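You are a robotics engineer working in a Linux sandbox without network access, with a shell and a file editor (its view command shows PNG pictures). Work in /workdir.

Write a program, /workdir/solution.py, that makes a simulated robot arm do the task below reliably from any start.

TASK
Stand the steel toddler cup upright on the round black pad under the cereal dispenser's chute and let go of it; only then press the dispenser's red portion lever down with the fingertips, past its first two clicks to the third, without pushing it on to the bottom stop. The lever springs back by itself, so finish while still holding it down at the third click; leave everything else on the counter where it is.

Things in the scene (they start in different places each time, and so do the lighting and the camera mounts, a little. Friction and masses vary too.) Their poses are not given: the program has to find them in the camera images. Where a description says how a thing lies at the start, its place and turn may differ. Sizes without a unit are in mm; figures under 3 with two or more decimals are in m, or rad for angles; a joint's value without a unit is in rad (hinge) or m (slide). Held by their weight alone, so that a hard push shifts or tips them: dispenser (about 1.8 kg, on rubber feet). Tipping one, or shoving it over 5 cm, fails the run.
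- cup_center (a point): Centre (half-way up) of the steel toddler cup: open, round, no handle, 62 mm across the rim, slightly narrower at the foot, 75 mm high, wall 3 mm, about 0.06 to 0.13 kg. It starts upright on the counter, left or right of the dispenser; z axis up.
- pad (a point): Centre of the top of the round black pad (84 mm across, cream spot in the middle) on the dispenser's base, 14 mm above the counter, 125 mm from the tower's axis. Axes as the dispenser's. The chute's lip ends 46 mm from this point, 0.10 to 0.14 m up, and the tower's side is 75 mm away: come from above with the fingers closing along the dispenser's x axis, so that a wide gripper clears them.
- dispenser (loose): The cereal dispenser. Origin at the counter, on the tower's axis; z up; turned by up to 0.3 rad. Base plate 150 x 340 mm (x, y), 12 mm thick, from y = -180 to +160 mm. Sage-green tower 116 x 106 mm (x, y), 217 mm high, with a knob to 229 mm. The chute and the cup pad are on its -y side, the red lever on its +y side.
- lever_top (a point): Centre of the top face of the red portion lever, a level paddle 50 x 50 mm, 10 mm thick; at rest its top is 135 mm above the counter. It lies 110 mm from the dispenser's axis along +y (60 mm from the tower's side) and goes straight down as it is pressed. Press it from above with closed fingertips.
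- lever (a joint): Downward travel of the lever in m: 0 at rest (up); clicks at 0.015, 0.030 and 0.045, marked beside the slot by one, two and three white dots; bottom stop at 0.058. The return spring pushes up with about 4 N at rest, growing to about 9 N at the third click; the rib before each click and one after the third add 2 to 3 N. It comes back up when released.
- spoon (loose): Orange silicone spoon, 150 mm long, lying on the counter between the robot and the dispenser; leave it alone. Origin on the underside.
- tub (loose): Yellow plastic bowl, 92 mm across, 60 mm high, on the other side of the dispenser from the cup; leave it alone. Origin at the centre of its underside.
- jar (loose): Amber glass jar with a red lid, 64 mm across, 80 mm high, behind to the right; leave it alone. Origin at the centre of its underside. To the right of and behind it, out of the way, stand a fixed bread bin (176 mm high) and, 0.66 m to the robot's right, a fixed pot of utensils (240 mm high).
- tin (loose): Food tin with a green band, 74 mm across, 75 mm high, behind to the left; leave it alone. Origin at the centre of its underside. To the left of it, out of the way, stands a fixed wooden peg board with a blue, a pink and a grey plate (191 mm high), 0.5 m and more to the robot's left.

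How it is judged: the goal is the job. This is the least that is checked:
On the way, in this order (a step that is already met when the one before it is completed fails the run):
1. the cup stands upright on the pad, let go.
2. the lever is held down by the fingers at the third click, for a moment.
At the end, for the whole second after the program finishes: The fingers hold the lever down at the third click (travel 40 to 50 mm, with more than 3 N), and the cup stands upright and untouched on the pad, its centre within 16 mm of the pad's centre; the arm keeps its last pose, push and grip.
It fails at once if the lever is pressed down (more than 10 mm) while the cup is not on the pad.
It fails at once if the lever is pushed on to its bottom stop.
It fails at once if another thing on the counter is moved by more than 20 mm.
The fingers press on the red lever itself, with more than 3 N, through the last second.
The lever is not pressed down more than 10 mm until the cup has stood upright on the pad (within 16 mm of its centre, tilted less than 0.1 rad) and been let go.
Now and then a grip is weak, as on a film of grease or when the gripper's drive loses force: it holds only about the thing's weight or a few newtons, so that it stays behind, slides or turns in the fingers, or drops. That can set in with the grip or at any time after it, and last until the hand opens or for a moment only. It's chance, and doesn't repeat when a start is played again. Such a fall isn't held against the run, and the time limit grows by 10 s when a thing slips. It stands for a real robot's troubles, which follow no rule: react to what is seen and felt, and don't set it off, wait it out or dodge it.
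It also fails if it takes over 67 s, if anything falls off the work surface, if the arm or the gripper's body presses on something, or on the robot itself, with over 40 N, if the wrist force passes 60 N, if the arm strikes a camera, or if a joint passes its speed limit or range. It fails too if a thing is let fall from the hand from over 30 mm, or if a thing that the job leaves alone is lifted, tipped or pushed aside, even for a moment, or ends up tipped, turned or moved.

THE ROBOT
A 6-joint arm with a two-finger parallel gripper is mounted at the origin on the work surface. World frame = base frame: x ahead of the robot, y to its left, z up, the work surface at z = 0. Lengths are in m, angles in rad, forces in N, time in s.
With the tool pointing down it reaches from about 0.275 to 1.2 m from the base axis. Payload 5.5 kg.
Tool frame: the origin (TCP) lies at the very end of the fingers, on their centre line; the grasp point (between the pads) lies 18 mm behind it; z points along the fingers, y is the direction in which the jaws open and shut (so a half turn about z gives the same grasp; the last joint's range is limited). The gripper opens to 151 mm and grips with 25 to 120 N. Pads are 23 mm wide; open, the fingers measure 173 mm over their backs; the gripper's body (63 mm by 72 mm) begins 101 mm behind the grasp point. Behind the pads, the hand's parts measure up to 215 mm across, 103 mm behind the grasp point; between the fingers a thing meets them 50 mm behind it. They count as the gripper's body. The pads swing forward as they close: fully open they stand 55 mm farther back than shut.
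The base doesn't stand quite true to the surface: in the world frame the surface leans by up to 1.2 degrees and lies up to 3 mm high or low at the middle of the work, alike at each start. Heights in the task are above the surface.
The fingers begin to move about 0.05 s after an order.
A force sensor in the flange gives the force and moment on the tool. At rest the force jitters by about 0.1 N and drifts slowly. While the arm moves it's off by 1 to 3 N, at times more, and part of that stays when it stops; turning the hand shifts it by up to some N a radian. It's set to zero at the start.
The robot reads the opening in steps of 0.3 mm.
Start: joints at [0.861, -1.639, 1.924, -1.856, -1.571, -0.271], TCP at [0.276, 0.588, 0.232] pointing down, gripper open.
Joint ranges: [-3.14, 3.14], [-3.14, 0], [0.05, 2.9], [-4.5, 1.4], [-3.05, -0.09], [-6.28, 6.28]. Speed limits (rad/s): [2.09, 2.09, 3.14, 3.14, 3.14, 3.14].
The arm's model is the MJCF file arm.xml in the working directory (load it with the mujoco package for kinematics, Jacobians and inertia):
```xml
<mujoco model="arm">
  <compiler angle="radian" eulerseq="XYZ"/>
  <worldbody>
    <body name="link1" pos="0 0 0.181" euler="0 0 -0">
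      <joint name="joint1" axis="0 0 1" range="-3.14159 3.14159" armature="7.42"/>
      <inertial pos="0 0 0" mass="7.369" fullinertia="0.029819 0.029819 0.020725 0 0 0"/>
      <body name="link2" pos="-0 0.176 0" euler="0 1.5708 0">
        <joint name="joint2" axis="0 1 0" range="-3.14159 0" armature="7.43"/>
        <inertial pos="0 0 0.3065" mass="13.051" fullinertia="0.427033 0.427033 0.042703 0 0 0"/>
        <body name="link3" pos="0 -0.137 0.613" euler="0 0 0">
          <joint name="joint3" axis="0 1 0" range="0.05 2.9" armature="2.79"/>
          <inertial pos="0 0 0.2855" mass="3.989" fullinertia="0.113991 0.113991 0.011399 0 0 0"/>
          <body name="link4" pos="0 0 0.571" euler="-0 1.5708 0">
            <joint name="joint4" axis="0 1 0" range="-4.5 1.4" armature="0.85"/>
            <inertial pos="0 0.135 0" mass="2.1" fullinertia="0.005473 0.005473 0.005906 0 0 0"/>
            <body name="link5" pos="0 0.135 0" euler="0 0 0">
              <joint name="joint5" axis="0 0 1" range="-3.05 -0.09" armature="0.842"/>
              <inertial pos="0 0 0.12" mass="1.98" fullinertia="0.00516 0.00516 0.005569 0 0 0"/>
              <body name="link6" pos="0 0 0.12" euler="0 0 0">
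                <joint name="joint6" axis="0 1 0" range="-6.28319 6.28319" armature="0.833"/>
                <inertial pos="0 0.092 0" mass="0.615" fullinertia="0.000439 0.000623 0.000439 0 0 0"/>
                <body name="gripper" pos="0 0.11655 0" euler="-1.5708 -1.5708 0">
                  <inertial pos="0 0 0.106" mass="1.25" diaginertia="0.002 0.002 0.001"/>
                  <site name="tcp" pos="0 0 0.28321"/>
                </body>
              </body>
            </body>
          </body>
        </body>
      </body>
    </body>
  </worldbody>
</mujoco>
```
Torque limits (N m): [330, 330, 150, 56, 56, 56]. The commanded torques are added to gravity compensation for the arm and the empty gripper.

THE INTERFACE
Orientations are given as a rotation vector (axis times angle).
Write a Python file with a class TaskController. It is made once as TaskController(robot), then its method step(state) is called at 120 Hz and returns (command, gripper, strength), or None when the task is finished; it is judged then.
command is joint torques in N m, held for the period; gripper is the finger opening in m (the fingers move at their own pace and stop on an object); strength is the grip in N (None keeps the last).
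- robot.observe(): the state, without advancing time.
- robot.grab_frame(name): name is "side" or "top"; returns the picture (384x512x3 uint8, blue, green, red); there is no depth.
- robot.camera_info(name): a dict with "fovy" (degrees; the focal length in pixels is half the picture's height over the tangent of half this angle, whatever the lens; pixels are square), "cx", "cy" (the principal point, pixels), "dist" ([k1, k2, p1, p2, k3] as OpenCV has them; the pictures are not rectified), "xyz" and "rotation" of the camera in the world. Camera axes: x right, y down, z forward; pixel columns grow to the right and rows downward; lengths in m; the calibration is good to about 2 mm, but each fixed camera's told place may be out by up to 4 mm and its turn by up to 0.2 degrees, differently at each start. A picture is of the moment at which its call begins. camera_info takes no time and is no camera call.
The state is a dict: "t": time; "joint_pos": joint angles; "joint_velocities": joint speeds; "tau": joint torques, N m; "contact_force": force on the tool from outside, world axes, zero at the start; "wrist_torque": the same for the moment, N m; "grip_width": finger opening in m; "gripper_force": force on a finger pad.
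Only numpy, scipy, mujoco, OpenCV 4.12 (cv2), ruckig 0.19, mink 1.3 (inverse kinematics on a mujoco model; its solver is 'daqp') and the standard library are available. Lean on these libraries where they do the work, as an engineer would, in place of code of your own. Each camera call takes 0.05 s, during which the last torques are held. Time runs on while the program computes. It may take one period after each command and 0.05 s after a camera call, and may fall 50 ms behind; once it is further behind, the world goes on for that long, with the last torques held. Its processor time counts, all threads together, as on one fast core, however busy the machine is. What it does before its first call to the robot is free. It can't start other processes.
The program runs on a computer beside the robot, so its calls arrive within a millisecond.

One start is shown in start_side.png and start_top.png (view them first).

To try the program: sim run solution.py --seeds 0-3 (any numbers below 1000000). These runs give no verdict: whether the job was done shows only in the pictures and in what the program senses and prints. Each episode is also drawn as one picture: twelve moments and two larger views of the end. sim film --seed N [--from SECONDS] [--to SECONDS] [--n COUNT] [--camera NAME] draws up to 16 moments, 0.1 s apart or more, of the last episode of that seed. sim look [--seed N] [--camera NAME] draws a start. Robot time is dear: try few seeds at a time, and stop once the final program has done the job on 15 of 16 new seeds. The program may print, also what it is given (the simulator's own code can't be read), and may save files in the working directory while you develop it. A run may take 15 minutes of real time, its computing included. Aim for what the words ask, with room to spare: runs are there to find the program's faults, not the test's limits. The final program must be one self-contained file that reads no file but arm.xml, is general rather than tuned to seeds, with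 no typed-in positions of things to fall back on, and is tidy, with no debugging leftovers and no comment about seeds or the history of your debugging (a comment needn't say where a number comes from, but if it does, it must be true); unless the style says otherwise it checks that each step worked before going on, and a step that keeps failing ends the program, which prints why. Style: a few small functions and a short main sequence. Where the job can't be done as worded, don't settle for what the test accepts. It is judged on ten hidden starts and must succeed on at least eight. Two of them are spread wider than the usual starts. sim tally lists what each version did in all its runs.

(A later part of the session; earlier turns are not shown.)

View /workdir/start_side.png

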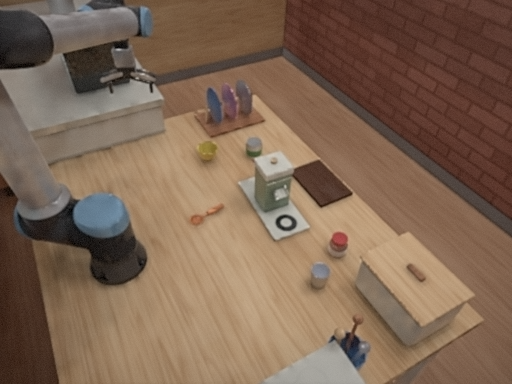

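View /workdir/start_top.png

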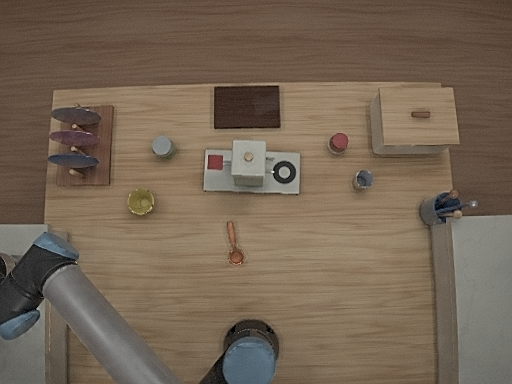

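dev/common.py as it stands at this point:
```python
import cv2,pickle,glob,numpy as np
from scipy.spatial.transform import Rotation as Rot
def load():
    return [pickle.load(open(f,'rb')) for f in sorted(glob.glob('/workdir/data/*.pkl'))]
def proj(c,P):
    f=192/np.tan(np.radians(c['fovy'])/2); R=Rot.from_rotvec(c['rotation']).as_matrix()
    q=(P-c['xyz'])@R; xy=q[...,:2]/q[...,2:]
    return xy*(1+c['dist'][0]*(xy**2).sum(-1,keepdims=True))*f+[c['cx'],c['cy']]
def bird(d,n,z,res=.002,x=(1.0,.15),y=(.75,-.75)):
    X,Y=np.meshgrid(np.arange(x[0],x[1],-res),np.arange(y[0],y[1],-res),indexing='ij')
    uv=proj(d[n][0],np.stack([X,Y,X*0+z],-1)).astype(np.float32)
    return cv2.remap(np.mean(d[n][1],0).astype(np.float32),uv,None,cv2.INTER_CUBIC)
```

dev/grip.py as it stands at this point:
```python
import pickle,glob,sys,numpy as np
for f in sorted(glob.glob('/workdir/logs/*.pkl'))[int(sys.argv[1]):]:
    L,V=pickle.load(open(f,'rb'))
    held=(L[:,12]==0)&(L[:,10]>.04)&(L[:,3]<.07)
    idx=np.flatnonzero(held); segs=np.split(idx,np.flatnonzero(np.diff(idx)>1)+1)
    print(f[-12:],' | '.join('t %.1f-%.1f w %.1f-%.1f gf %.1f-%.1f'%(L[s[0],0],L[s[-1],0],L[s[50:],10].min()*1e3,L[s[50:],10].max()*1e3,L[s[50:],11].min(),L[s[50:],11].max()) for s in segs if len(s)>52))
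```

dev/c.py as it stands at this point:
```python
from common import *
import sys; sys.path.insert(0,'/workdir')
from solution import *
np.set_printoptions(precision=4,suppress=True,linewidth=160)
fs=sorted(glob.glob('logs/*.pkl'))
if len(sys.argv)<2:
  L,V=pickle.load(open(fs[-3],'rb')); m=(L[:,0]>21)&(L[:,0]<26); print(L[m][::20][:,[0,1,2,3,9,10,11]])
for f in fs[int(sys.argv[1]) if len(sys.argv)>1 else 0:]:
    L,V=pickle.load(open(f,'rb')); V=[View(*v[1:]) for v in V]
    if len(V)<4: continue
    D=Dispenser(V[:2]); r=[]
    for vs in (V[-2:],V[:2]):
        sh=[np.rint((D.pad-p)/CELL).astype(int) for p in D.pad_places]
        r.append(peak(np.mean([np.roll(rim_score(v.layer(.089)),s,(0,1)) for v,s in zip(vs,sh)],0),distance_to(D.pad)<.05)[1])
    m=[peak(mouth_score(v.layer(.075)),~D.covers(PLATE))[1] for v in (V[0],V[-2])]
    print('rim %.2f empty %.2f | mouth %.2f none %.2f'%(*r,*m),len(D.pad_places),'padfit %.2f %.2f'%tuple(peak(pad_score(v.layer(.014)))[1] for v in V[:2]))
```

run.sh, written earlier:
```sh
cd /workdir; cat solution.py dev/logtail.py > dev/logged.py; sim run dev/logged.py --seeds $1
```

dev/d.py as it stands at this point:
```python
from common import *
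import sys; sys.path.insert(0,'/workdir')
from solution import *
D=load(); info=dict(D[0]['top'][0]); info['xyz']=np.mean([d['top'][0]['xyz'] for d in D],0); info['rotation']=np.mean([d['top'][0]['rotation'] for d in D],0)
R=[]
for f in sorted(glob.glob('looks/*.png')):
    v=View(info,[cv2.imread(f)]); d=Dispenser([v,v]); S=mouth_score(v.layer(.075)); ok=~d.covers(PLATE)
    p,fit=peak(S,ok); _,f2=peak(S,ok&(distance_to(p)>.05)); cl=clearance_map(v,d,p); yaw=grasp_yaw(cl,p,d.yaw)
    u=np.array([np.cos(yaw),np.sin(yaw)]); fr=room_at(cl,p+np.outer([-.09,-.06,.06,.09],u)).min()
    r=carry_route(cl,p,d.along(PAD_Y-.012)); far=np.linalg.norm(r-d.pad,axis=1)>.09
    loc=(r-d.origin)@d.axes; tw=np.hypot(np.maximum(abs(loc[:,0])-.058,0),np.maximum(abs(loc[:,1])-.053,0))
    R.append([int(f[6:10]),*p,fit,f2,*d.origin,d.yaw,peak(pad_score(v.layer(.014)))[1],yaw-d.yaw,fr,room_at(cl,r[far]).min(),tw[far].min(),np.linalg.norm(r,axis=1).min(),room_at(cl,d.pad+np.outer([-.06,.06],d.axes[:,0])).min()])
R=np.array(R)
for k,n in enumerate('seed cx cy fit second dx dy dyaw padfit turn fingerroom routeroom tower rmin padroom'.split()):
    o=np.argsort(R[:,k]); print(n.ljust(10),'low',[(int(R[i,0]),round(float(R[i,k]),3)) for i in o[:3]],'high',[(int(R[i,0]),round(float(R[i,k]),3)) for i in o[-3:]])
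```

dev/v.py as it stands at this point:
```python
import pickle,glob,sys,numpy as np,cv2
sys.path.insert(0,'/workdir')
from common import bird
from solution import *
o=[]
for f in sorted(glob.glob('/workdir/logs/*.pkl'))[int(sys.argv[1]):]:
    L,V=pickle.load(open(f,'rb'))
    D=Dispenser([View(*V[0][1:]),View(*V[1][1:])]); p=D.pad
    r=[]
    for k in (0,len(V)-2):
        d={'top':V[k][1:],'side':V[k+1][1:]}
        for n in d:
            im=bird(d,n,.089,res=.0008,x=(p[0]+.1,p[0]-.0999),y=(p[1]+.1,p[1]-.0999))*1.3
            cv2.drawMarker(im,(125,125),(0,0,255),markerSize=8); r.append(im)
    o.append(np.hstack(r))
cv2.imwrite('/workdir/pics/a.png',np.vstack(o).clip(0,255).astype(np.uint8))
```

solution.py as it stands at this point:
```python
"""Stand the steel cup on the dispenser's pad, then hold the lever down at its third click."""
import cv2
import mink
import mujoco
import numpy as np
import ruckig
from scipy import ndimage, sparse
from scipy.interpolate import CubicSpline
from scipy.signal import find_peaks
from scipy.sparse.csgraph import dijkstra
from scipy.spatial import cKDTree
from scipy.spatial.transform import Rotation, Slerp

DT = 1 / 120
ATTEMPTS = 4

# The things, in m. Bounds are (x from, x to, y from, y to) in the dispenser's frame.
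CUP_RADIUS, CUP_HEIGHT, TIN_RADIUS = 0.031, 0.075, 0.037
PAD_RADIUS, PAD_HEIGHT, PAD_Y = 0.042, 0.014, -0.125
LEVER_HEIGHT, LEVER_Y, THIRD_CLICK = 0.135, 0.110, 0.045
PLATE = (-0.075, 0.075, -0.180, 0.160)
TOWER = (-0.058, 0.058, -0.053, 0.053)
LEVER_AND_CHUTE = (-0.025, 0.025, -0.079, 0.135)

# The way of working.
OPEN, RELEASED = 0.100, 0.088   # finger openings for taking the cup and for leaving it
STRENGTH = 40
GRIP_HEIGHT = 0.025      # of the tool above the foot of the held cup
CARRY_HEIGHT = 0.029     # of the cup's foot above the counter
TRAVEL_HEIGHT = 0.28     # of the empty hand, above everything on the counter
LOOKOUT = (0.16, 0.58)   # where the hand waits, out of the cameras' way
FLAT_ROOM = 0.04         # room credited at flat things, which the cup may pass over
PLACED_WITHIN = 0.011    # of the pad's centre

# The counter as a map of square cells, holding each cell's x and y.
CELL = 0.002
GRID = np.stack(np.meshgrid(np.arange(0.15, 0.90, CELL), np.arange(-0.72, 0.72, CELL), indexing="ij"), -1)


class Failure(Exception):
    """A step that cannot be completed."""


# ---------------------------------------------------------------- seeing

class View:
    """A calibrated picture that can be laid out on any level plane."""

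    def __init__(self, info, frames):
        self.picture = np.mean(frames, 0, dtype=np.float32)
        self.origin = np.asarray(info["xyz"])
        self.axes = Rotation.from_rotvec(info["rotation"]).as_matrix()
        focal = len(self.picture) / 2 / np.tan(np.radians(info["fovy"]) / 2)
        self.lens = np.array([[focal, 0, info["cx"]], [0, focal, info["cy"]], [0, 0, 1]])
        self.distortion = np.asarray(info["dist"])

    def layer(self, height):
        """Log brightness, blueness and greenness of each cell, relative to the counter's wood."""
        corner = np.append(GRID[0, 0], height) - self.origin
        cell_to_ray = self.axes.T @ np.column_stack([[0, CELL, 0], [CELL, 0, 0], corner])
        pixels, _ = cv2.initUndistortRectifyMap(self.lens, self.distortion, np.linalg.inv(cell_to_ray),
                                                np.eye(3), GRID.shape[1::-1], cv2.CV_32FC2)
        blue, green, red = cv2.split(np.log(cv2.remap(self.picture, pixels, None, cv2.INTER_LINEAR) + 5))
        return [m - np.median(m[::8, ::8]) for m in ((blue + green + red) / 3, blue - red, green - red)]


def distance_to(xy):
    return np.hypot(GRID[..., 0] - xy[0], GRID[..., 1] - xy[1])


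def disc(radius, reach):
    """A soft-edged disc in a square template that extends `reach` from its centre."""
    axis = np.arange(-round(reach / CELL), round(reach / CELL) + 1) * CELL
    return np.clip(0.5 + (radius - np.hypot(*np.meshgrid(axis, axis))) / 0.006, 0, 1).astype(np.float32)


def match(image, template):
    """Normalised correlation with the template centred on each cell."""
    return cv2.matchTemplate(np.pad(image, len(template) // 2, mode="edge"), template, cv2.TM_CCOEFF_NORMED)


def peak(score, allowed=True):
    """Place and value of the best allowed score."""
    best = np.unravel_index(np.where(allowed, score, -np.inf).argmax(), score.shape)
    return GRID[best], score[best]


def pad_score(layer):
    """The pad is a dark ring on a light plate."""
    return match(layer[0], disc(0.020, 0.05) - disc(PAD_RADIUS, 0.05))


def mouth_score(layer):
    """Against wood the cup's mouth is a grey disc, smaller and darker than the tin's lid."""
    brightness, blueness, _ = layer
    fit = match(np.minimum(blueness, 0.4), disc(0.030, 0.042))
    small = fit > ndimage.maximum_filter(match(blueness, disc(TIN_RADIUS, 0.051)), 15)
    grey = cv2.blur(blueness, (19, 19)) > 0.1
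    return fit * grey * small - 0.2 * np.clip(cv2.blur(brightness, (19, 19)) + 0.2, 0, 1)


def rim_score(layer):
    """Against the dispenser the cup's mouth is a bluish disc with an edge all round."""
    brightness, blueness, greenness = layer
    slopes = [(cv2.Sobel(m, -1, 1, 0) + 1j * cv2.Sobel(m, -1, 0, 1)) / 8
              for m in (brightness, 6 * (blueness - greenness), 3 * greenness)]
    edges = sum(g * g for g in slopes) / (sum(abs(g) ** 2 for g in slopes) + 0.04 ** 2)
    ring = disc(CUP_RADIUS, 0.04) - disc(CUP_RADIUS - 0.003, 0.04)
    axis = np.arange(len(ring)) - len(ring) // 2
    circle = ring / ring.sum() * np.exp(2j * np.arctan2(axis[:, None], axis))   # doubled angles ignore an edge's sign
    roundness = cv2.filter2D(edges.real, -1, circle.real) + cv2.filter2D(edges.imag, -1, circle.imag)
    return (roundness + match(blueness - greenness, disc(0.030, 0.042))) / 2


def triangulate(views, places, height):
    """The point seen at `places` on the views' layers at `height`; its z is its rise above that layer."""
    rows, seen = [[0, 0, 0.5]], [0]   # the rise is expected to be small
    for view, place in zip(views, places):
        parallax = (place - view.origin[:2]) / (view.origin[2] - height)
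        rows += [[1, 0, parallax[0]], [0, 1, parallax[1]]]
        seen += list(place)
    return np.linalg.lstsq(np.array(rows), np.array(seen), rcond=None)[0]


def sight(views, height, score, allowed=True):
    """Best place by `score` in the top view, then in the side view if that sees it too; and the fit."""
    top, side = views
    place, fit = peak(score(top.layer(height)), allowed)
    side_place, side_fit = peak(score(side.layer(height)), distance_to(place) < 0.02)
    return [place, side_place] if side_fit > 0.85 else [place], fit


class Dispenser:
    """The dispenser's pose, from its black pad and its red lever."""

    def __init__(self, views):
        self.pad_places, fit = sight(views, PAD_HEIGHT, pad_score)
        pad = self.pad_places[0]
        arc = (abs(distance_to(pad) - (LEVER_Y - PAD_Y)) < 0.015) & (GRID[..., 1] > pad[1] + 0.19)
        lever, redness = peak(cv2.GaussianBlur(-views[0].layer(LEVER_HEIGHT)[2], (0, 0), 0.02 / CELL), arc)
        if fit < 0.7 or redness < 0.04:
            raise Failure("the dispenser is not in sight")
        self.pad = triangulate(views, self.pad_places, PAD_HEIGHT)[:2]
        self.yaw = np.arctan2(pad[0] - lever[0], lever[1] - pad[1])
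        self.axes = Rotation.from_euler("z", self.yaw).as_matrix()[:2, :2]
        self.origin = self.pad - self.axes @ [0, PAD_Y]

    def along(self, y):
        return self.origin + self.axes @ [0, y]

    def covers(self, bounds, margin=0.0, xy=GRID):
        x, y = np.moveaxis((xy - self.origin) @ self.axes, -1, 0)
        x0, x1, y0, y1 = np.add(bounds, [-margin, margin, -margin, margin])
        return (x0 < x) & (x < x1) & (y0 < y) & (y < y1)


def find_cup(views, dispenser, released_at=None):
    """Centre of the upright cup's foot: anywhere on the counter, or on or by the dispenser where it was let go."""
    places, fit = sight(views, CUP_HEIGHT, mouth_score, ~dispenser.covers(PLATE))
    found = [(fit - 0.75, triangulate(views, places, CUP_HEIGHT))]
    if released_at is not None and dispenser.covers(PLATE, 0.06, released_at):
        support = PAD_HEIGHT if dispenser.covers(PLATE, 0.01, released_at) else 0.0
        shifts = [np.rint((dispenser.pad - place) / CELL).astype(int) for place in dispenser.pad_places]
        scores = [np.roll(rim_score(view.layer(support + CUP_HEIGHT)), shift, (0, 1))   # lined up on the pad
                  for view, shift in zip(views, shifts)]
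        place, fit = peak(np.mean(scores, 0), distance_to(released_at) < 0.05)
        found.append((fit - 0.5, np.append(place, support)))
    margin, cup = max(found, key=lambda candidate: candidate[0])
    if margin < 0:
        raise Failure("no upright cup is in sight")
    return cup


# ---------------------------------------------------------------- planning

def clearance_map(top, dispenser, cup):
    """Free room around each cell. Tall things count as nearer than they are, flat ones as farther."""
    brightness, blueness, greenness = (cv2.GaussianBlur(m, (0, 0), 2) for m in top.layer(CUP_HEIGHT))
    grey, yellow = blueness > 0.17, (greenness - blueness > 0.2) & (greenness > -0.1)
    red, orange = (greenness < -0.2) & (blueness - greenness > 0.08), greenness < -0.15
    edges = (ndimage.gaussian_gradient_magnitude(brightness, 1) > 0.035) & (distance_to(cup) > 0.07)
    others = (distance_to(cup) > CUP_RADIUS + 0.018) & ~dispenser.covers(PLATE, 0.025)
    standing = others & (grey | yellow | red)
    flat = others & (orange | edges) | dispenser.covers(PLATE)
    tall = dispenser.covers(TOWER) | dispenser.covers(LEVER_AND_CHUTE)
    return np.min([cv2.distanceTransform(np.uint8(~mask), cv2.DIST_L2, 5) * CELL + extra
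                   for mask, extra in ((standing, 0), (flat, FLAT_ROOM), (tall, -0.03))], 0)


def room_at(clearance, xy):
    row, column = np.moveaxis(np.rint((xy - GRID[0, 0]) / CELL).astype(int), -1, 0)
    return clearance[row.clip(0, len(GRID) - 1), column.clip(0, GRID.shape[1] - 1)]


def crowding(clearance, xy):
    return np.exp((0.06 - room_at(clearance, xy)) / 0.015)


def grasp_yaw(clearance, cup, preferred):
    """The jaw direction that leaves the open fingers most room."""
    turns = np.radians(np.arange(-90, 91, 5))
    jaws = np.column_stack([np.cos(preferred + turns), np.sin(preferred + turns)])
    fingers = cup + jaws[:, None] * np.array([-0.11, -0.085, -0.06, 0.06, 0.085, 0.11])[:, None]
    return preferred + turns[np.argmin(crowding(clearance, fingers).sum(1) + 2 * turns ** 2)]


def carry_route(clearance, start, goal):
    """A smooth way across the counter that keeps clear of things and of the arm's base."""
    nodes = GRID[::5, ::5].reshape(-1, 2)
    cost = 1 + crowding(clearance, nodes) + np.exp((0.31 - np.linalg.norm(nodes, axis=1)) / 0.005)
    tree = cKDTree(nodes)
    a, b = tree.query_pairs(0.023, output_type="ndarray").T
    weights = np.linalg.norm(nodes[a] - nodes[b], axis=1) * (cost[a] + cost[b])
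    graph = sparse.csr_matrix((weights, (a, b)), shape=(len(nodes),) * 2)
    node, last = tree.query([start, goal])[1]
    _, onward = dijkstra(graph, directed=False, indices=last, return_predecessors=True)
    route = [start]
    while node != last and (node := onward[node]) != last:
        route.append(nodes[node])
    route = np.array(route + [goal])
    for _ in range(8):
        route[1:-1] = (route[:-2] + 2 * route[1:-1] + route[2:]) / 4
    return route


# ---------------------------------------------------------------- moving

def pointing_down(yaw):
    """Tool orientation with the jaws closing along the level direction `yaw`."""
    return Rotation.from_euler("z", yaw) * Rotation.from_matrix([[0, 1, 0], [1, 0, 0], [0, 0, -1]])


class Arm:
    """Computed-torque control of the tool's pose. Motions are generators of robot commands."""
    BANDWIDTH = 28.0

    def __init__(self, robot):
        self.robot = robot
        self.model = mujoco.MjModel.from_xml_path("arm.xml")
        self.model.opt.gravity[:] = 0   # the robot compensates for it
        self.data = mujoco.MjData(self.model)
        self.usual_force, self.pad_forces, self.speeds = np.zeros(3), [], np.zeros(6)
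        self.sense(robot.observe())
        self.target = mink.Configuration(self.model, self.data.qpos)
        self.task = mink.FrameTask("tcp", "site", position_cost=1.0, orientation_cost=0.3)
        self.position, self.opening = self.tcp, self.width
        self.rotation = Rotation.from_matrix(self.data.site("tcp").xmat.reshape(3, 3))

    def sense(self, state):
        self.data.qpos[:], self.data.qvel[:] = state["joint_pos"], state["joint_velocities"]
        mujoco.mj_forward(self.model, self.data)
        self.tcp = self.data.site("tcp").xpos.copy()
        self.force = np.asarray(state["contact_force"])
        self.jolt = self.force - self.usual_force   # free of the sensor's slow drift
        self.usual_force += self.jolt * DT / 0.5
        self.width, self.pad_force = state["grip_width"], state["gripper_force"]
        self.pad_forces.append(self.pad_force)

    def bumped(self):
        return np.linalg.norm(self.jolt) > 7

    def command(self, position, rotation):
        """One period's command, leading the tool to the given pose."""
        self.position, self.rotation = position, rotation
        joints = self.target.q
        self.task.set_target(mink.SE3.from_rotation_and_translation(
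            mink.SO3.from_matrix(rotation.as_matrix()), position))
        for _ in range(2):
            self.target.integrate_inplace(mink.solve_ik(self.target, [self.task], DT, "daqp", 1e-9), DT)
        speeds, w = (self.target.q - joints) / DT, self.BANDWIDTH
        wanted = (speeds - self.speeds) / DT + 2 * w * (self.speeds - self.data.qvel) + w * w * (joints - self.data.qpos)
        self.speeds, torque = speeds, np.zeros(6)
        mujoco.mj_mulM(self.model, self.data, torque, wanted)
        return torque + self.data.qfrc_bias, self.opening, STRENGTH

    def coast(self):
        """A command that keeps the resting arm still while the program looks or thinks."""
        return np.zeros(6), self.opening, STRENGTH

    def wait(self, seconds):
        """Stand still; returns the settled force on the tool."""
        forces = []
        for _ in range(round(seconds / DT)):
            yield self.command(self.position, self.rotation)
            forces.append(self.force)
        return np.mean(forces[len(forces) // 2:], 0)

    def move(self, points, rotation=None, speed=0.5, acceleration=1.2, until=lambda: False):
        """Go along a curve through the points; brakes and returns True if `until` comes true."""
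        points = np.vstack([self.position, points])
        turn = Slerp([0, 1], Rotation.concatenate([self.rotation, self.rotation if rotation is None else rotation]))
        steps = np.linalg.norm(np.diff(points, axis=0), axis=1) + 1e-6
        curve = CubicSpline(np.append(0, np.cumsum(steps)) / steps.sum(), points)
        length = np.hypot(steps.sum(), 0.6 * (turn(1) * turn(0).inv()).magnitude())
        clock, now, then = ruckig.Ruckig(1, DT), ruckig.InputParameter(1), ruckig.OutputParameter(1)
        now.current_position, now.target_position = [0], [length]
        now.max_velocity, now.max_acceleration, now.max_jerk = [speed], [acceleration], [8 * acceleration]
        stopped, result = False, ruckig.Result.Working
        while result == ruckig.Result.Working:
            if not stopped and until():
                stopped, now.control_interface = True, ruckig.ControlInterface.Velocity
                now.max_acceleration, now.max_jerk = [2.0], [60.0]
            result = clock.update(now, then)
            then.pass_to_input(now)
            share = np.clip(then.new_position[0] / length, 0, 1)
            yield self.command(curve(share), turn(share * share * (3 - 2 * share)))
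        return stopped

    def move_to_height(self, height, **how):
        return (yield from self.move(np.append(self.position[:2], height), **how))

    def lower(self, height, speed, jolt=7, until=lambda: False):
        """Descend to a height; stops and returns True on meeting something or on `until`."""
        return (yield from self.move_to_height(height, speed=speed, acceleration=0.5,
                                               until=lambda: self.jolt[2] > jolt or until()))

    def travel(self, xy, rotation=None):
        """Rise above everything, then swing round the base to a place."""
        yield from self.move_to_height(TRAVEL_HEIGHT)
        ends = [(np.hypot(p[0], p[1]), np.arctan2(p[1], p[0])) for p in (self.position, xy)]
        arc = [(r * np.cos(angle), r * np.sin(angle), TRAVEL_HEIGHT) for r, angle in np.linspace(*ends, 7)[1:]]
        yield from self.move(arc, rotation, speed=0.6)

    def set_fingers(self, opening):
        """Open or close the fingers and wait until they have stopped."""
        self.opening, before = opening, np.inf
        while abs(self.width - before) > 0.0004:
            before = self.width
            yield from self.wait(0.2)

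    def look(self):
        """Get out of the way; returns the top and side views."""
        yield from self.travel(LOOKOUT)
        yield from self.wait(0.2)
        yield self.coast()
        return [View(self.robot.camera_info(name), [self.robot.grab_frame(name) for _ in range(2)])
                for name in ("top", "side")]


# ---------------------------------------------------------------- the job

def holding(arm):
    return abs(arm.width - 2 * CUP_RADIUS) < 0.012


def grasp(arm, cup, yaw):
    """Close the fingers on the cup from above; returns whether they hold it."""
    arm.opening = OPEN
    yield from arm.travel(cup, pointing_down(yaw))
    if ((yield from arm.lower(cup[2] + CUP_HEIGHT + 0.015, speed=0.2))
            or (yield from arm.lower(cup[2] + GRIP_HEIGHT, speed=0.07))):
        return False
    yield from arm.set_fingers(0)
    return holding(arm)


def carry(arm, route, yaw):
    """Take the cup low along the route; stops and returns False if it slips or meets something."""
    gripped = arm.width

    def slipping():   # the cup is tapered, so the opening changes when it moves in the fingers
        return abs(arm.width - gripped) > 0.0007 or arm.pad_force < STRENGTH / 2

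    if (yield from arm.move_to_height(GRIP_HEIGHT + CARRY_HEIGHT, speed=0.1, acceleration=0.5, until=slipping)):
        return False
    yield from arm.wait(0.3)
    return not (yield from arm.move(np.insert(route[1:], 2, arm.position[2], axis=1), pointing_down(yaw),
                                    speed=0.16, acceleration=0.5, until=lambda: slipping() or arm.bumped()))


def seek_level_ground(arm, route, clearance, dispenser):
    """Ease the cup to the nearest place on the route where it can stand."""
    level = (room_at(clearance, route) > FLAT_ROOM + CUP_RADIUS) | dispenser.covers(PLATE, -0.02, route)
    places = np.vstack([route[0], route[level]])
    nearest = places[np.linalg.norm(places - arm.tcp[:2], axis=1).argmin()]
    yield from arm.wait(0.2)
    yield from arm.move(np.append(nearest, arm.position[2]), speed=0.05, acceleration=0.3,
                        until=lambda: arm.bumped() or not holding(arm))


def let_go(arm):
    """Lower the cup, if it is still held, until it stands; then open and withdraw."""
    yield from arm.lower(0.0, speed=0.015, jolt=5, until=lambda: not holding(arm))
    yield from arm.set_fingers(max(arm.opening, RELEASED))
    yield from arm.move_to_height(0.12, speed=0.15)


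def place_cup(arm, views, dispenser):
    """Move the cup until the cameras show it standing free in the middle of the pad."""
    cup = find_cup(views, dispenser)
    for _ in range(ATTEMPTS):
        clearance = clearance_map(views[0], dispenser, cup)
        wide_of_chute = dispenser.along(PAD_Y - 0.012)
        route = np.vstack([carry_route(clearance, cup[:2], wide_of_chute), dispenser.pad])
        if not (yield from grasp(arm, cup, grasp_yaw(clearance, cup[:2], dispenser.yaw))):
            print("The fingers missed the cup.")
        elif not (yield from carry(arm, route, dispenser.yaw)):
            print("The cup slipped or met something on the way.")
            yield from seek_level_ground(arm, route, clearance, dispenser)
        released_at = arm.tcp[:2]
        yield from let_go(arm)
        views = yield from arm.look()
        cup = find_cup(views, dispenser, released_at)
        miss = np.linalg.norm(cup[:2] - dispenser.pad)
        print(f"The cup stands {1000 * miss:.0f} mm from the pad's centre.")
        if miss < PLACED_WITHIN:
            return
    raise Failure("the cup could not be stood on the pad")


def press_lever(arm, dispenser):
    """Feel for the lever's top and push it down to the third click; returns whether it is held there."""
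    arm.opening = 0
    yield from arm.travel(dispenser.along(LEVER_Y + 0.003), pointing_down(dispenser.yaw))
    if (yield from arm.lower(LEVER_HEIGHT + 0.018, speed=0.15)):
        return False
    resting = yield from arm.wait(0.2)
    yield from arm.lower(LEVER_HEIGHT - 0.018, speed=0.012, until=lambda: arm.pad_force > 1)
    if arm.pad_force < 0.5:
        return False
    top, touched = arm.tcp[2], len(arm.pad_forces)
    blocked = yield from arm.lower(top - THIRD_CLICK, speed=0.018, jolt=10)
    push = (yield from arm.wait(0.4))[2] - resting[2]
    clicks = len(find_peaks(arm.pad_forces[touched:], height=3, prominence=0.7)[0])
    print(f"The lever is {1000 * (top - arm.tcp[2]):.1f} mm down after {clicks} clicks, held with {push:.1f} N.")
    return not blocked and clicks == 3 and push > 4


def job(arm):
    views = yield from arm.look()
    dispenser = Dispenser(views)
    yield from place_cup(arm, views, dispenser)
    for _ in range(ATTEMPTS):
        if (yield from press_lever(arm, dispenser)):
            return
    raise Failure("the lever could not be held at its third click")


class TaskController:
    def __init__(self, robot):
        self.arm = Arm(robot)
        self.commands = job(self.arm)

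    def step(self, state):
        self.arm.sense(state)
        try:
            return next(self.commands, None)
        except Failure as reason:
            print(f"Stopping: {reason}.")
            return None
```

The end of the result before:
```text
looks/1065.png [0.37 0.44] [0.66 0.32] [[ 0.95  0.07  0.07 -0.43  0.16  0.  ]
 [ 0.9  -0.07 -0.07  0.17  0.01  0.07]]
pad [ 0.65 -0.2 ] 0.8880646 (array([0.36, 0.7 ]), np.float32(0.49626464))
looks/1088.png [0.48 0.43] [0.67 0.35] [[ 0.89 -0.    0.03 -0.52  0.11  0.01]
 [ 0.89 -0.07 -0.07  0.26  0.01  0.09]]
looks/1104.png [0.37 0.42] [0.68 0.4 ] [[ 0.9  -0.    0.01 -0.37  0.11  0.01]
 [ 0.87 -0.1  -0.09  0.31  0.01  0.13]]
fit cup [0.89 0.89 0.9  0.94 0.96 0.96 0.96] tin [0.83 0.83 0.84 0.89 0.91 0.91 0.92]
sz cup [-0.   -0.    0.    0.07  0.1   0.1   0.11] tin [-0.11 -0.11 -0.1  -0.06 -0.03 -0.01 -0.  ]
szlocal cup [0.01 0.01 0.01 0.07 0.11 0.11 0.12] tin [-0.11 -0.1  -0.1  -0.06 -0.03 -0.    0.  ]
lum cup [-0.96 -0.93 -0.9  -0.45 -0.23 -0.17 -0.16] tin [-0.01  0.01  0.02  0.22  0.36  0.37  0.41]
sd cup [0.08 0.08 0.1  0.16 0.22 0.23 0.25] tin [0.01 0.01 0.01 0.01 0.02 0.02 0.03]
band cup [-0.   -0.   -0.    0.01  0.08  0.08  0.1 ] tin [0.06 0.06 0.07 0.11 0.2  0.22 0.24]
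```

```bash
cd /workdir; python - <<'E'
s=open('solution.py').read()
a=s.index("def mouth_score"); b=s.index("def rim_score")
s=s[:a]+'''def lever_score(layer):
    """The lever is a patch much redder than its surroundings."""
    return cv2.GaussianBlur(layer[2], (0, 0), 0.030 / CELL) - cv2.GaussianBlur(layer[2], (0, 0), 0.015 / CELL)


def mouth_score(layer):
    """Against wood the cup's mouth is a grey disc; the tin's lid is one too, but larger, brighter and plainer."""
    brightness, blueness, _ = layer
    fit = match(np.minimum(blueness, 0.4), disc(0.030, 0.042))
    blue, bright, squared = (cv2.blur(m, (19, 19)) for m in (blueness, brightness, brightness ** 2))
    larger = ndimage.maximum_filter(match(blueness, disc(TIN_RADIUS, 0.051)), 15) - fit
    plain = ndimage.minimum_filter(squared - bright ** 2, 15) < 0.035 ** 2
    return fit * (blue > 0.1) - 2 * larger.clip(0) - 0.5 * (bright + 0.1).clip(0) - 0.15 * plain


'''+s[b:]
s=s.replace("peak(cv2.GaussianBlur(-views[0].layer(LEVER_HEIGHT)[2], (0, 0), 0.02 / CELL), arc)","peak(lever_score(views[0].layer(LEVER_HEIGHT)), arc)")
s=s.replace("(tall, -0.03)","(tall, -0.04)").replace("redness < 0.04","redness < 0.08")
open('solution.py','w').write(s)
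E
for s in $(seq 1120 1239); do f=$(sim look --seed $s --camera top | cut -d' ' -f2); mv $f looks/$s.png; done
cat > dev/d.py <<'E'
from common import *
import sys; sys.path.insert(0,'/workdir')
from solution import *
D=load(); info=dict(D[0]['top'][0]); info['xyz']=np.mean([d['top'][0]['xyz'] for d in D],0); info['rotation']=np.mean([d['top'][0]['rotation'] for d in D],0)
R=[];ims={}
px=lambda p:tuple(np.round((np.array(p)-GRID[0,0])/CELL).astype(int)[::-1].tolist())
for f in sorted(glob.glob('looks/*.png')):
    fr=cv2.imread(f); v=View(info,[fr]); d=Dispenser([v,v]); S=mouth_score(v.layer(.075)); ok=~d.covers(PLATE)
    p,fit=peak(S,ok); _,f2=peak(S,ok&(distance_to(p)>.05)); cl=clearance_map(v,d,p); yaw=grasp_yaw(cl,p,d.yaw)
    u=np.array([np.cos(yaw),np.sin(yaw)]); fro=room_at(cl,p+np.outer([-.09,-.06,.06,.09],u)).min()
    r=carry_route(cl,p,d.along(PAD_Y-.012)); far=np.linalg.norm(r-d.pad,axis=1)>.09
    loc=(r-d.origin)@d.axes; tw=np.hypot(np.maximum(abs(loc[:,0])-.058,0),np.maximum(abs(loc[:,1])-.053,0))
    LS=lever_score(v.layer(.135)); lv=d.along(LEVER_Y); arc=(abs(distance_to(d.pad) - .235) < 0.015) & (GRID[..., 1] > d.pad[1] + 0.19)
    l,b,g=(cv2.GaussianBlur(m,(0,0),2) for m in v.layer(.075))
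    st=((b>.17)|(g-b>.2)&(g>-.1)|(g<-.2)&(b-g>.08))&(distance_to(p)>.049)&~d.covers(PLATE,.025)
    sd=cv2.distanceTransform(np.uint8(~st),cv2.DIST_L2,5)*CELL
    R.append([int(f[6:10]),*p,fit,f2,*d.origin,d.yaw,peak(pad_score(v.layer(.014)))[1],peak(LS,arc)[1],peak(LS,arc&(distance_to(lv)>.05))[1],yaw-d.yaw,fro,room_at(sd,r[2:]).min(),tw[far].min(),np.linalg.norm(r,axis=1).min(),np.linalg.norm(np.diff(r,axis=0),axis=1).sum(),room_at(sd,d.pad+np.outer([-.055,.055],d.axes[:,0])).min()])
    im=bird({'t':(info,[fr])},'t',.075,res=-CELL,x=(.15,.90),y=(-.72,.72)).clip(0,255).astype(np.uint8); im[st]=im[st]//2+np.uint8([0,0,120])
    cv2.polylines(im,[np.array([px(q) for q in r])],False,(0,255,0),2); cv2.line(im,px(p-u*.09),px(p+u*.09),(0,255,255),3); cv2.circle(im,px(lv),3,(255,255,255),-1)
    ims[R[-1][0]]=cv2.resize(im[::-1,::-1],None,fx=.8,fy=.8,interpolation=cv2.INTER_AREA); cv2.putText(ims[R[-1][0]],f[6:10],(5,290),0,.7,(255,255,255),2)
R=np.array(R); show=[]
for k,n in enumerate('seed cx cy fit second dx dy dyaw padfit lever lever2 turn fingerroom routeroom tower rmin length padroom'.split()):
    o=np.argsort(R[:,k]); print(n.ljust(10),'low',[(int(R[i,0]),round(float(R[i,k]),3)) for i in o[:3]],'high',[(int(R[i,0]),round(float(R[i,k]),3)) for i in o[-3:]])
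    if n in('fingerroom','routeroom','tower','rmin','padroom'): show+=[R[i,0] for i in o[:3]]
    if n=='length': show+=[R[i,0] for i in o[-3:]]
cv2.imwrite('pics/a.png',np.vstack([np.hstack([ims[s] for s in show[k:k+3]]) for k in range(0,18,3)]))
E
python dev/d.py
```

View /workdir/pics/a.png

```text
seed       low [(1000, 1000.0), (1001, 1001.0), (1002, 1002.0)] high [(1237, 1237.0), (1238, 1238.0), (1239, 1239.0)]
cx         low [(1235, 0.33), (1102, 0.348), (1165, 0.35)] high [(1145, 0.622), (1005, 0.632), (1089, 0.636)]
cy         low [(1103, -0.506), (1062, -0.504), (1231, -0.494)] high [(1095, 0.536), (1138, 0.542), (1124, 0.552)]
fit        low [(1133, 0.811), (1024, 0.891), (1088, 0.893)] high [(1117, 0.959), (1093, 0.96), (1019, 0.961)]
second     low [(1058, 0.555), (1144, 0.588), (1165, 0.59)] high [(1066, 0.695), (1099, 0.7), (1025, 0.708)]
dx         low [(1142, 0.423), (1137, 0.43), (1097, 0.448)] high [(1077, 0.66), (1080, 0.66), (1015, 0.663)]
dy         low [(1154, -0.16), (1088, -0.153), (1209, -0.145)] high [(1069, 0.15), (1220, 0.155), (1070, 0.184)]
dyaw       low [(1226, -0.314), (1118, -0.305), (1215, -0.305)] high [(1063, 0.319), (1010, 0.33), (1014, 0.333)]
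padfit     low [(1132, 0.821), (1086, 0.834), (1056, 0.851)] high [(1046, 0.971), (1070, 0.971), (1059, 0.972)]
lever      low [(1081, 0.11), (1189, 0.143), (1177, 0.147)] high [(1200, 0.282), (1085, 0.282), (1096, 0.287)]
lever2     low [(1155, 0.012), (1149, 0.013), (1230, 0.014)] high [(1157, 0.067), (1006, 0.068), (1166, 0.069)]
turn       low [(1211, -1.484), (1047, -1.396), (1213, -1.396)] high [(1117, 1.134), (1066, 1.222), (1050, 1.222)]
fingerroom low [(1239, 0.041), (1100, 0.044), (1202, 0.051)] high [(1016, 0.194), (1031, 0.198), (1235, 0.209)]
routeroom  low [(1107, 0.054), (1161, 0.054), (1034, 0.055)] high [(1008, 0.231), (1226, 0.251), (1139, 0.262)]
tower      low [(1222, 0.088), (1076, 0.091), (1073, 0.093)] high [(1126, 0.176), (1103, 0.176), (1145, 0.176)]
rmin       low [(1147, 0.315), (1154, 0.32), (1085, 0.32)] high [(1002, 0.64), (1231, 0.652), (1063, 0.654)]
length     low [(1061, 0.121), (1130, 0.146), (1091, 0.151)] high [(1088, 1.001), (1180, 1.006), (1132, 1.07)]
padroom    low [(1205, 0.069), (1154, 0.081), (1039, 0.082)] high [(1223, 0.346), (1081, 0.348), (1014, 0.351)]
```

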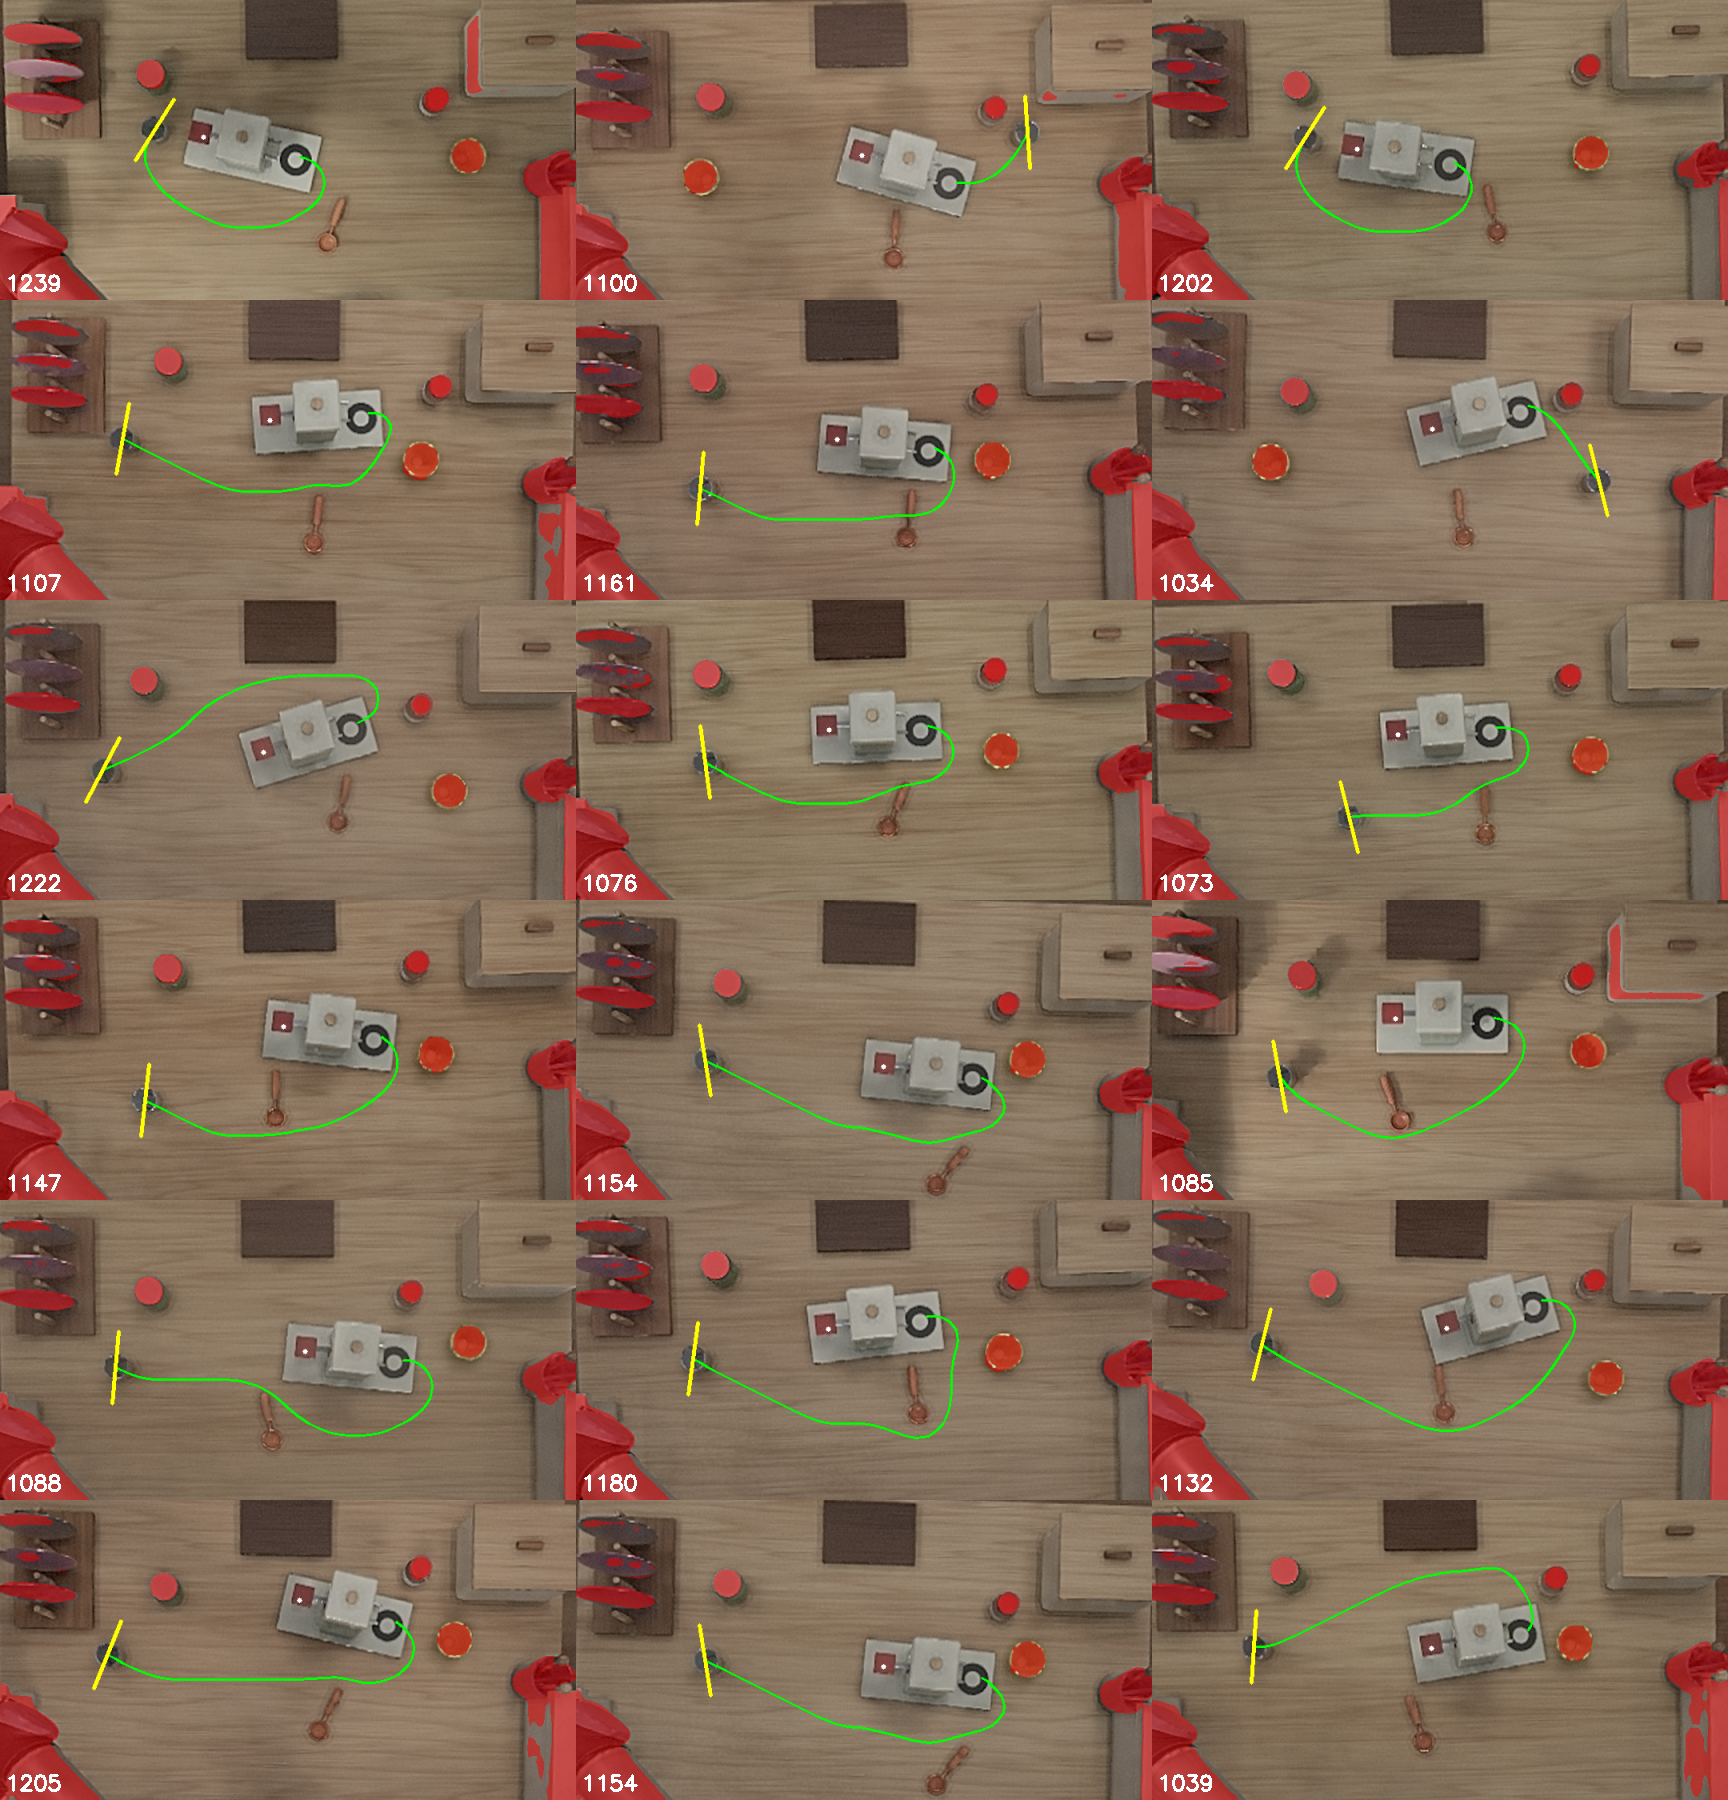

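```bash
cd /workdir; sed -i 's/redness < 0.08/redness < 0.05/' solution.py; for s in 1100 1239 1132 1133 1081 1039 1211 1142; do sh dev/run.sh $s | grep -v -e '^1 run' -e printed -e drawn; done; sim tally | tail -3; python dev/grip.py -8; python dev/c.py -8; python dev/v.py -8
```

View /workdir/pics/a.png

```text
seed 1100: ran (29.13 s, 0.18 s of it while the program computed)
  peaks (forces smoothed over 0.04 s; joint_speed as a share of its limit): {'wrist_N': 11.74, 'joint_speed': 0.56}
    The cup stands 1 mm from the pad's centre.
    The lever is 44.6 mm down after 3 clicks, held with 8.5 N.
    /workdir/logs/1799220849813650226.pkl
seed 1239: ran (27.34 s, 0.16 s of it while the program computed)
  peaks (forces smoothed over 0.04 s; joint_speed as a share of its limit): {'wrist_N': 11.21, 'joint_speed': 0.56}
    The cup stands 5 mm from the pad's centre.
    The lever is 44.3 mm down after 3 clicks, held with 8.3 N.
    /workdir/logs/1799220875823018719.pkl
seed 1132: ran (31.07 s, 0.16 s of it while the program computed)
  peaks (forces smoothed over 0.04 s; joint_speed as a share of its limit): {'wrist_N': 12.01, 'joint_speed': 0.5}
    The cup stands 3 mm from the pad's centre.
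    The lever is 44.6 mm down after 3 clicks, held with 9.4 N.
    /workdir/logs/1799220899916157482.pkl
seed 1133: ran (26.49 s, 0.14 s of it while the program computed)
  peaks (forces smoothed over 0.04 s; joint_speed as a share of its limit): {'wrist_N': 11.5, 'joint_speed': 0.57}
    The cup stands 1 mm from the pad's centre.
    The lever is 44.6 mm down after 3 clicks, held with 8.4 N.
    /workdir/logs/1799220928215061513.pkl
seed 1081: ran (25.21 s, 0.15 s of it while the program computed)
  peaks (forces smoothed over 0.04 s; joint_speed as a share of its limit): {'wrist_N': 11.68, 'joint_speed': 0.6}
    The cup stands 2 mm from the pad's centre.
    The lever is 44.4 mm down after 3 clicks, held with 9.2 N.
    /workdir/logs/1799220951626668838.pkl
seed 1039: ran (29.24 s, 0.14 s of it while the program computed)
  peaks (forces smoothed over 0.04 s; joint_speed as a share of its limit): {'wrist_N': 11.66, 'joint_speed': 0.56}
    The cup stands 6 mm from the pad's centre.
    The lever is 44.6 mm down after 3 clicks, held with 8.7 N.
    /workdir/logs/1799220973259512911.pkl
seed 1211: ran (25.42 s, 0.17 s of it while the program computed)
  peaks (forces smoothed over 0.04 s; joint_speed as a share of its limit): {'wrist_N': 11.83, 'joint_speed': 0.54}
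    The cup stands 6 mm from the pad's centre.
    The lever is 44.5 mm down after 3 clicks, held with 10.4 N.
    /workdir/logs/1799220997418057701.pkl
seed 1142: ran (27.79 s, 0.16 s of it while the program computed)
  peaks (forces smoothed over 0.04 s; joint_speed as a share of its limit): {'wrist_N': 11.91, 'joint_speed': 0.63}
    The cup stands 5 mm from the pad's centre.
    The lever is 44.5 mm down after 3 clicks, held with 9.6 N.
    /workdir/logs/1799221020592847157.pkl
version 10, dev/faulty.py: 1 runs, on seeds 23; peak wrist force 12 N, highest fall 5 mm, largest shift of a thing to be left alone 0 mm
version 11, dev/logged.py: 8 runs, on seeds 1039,1081,1100,1132-1133,1142,1211,1239; peak wrist force 12 N, highest fall 0 mm, largest shift of a thing to be left alone 0 mm
The program as it stands hasn't run.
13650226.pkl t 7.5-15.0 w 58.2-58.2 gf 42.1-42.3
23018719.pkl t 6.0-14.3 w 56.4-56.4 gf 41.9-42.1
16157482.pkl t 5.8-16.7 w 56.4-56.4 gf 41.4-41.8
15061513.pkl t 7.2-12.8 w 57.0-58.2 gf 30.9-45.3
26668838.pkl t 7.0-12.2 w 57.9-57.9 gf 40.8-42.3
59512911.pkl t 5.9-15.0 w 56.1-56.4 gf 41.5-41.9
18057701.pkl t 7.1-11.6 w 59.7-59.7 gf 41.8-42.6
92847157.pkl t 7.5-14.1 w 57.9-57.9 gf 42.2-42.3
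rim 0.71 empty 0.34 | mouth 0.95 none 0.65 2 padfit 0.93 0.92
rim 0.59 empty 0.31 | mouth 0.94 none 0.60 2 padfit 0.94 0.89
rim 0.61 empty 0.39 | mouth 0.94 none 0.63 2 padfit 0.82 0.92
rim 0.65 empty 0.37 | mouth 0.76 none 0.64 2 padfit 0.92 0.94
rim 0.65 empty 0.27 | mouth 0.92 none 0.62 2 padfit 0.96 0.94
rim 0.70 empty 0.40 | mouth 0.92 none 0.68 2 padfit 0.87 0.92
rim 0.76 empty 0.29 | mouth 0.92 none 0.63 2 padfit 0.94 0.95
rim 0.62 empty 0.35 | mouth 0.94 none 0.63 2 padfit 0.89 0.92
```

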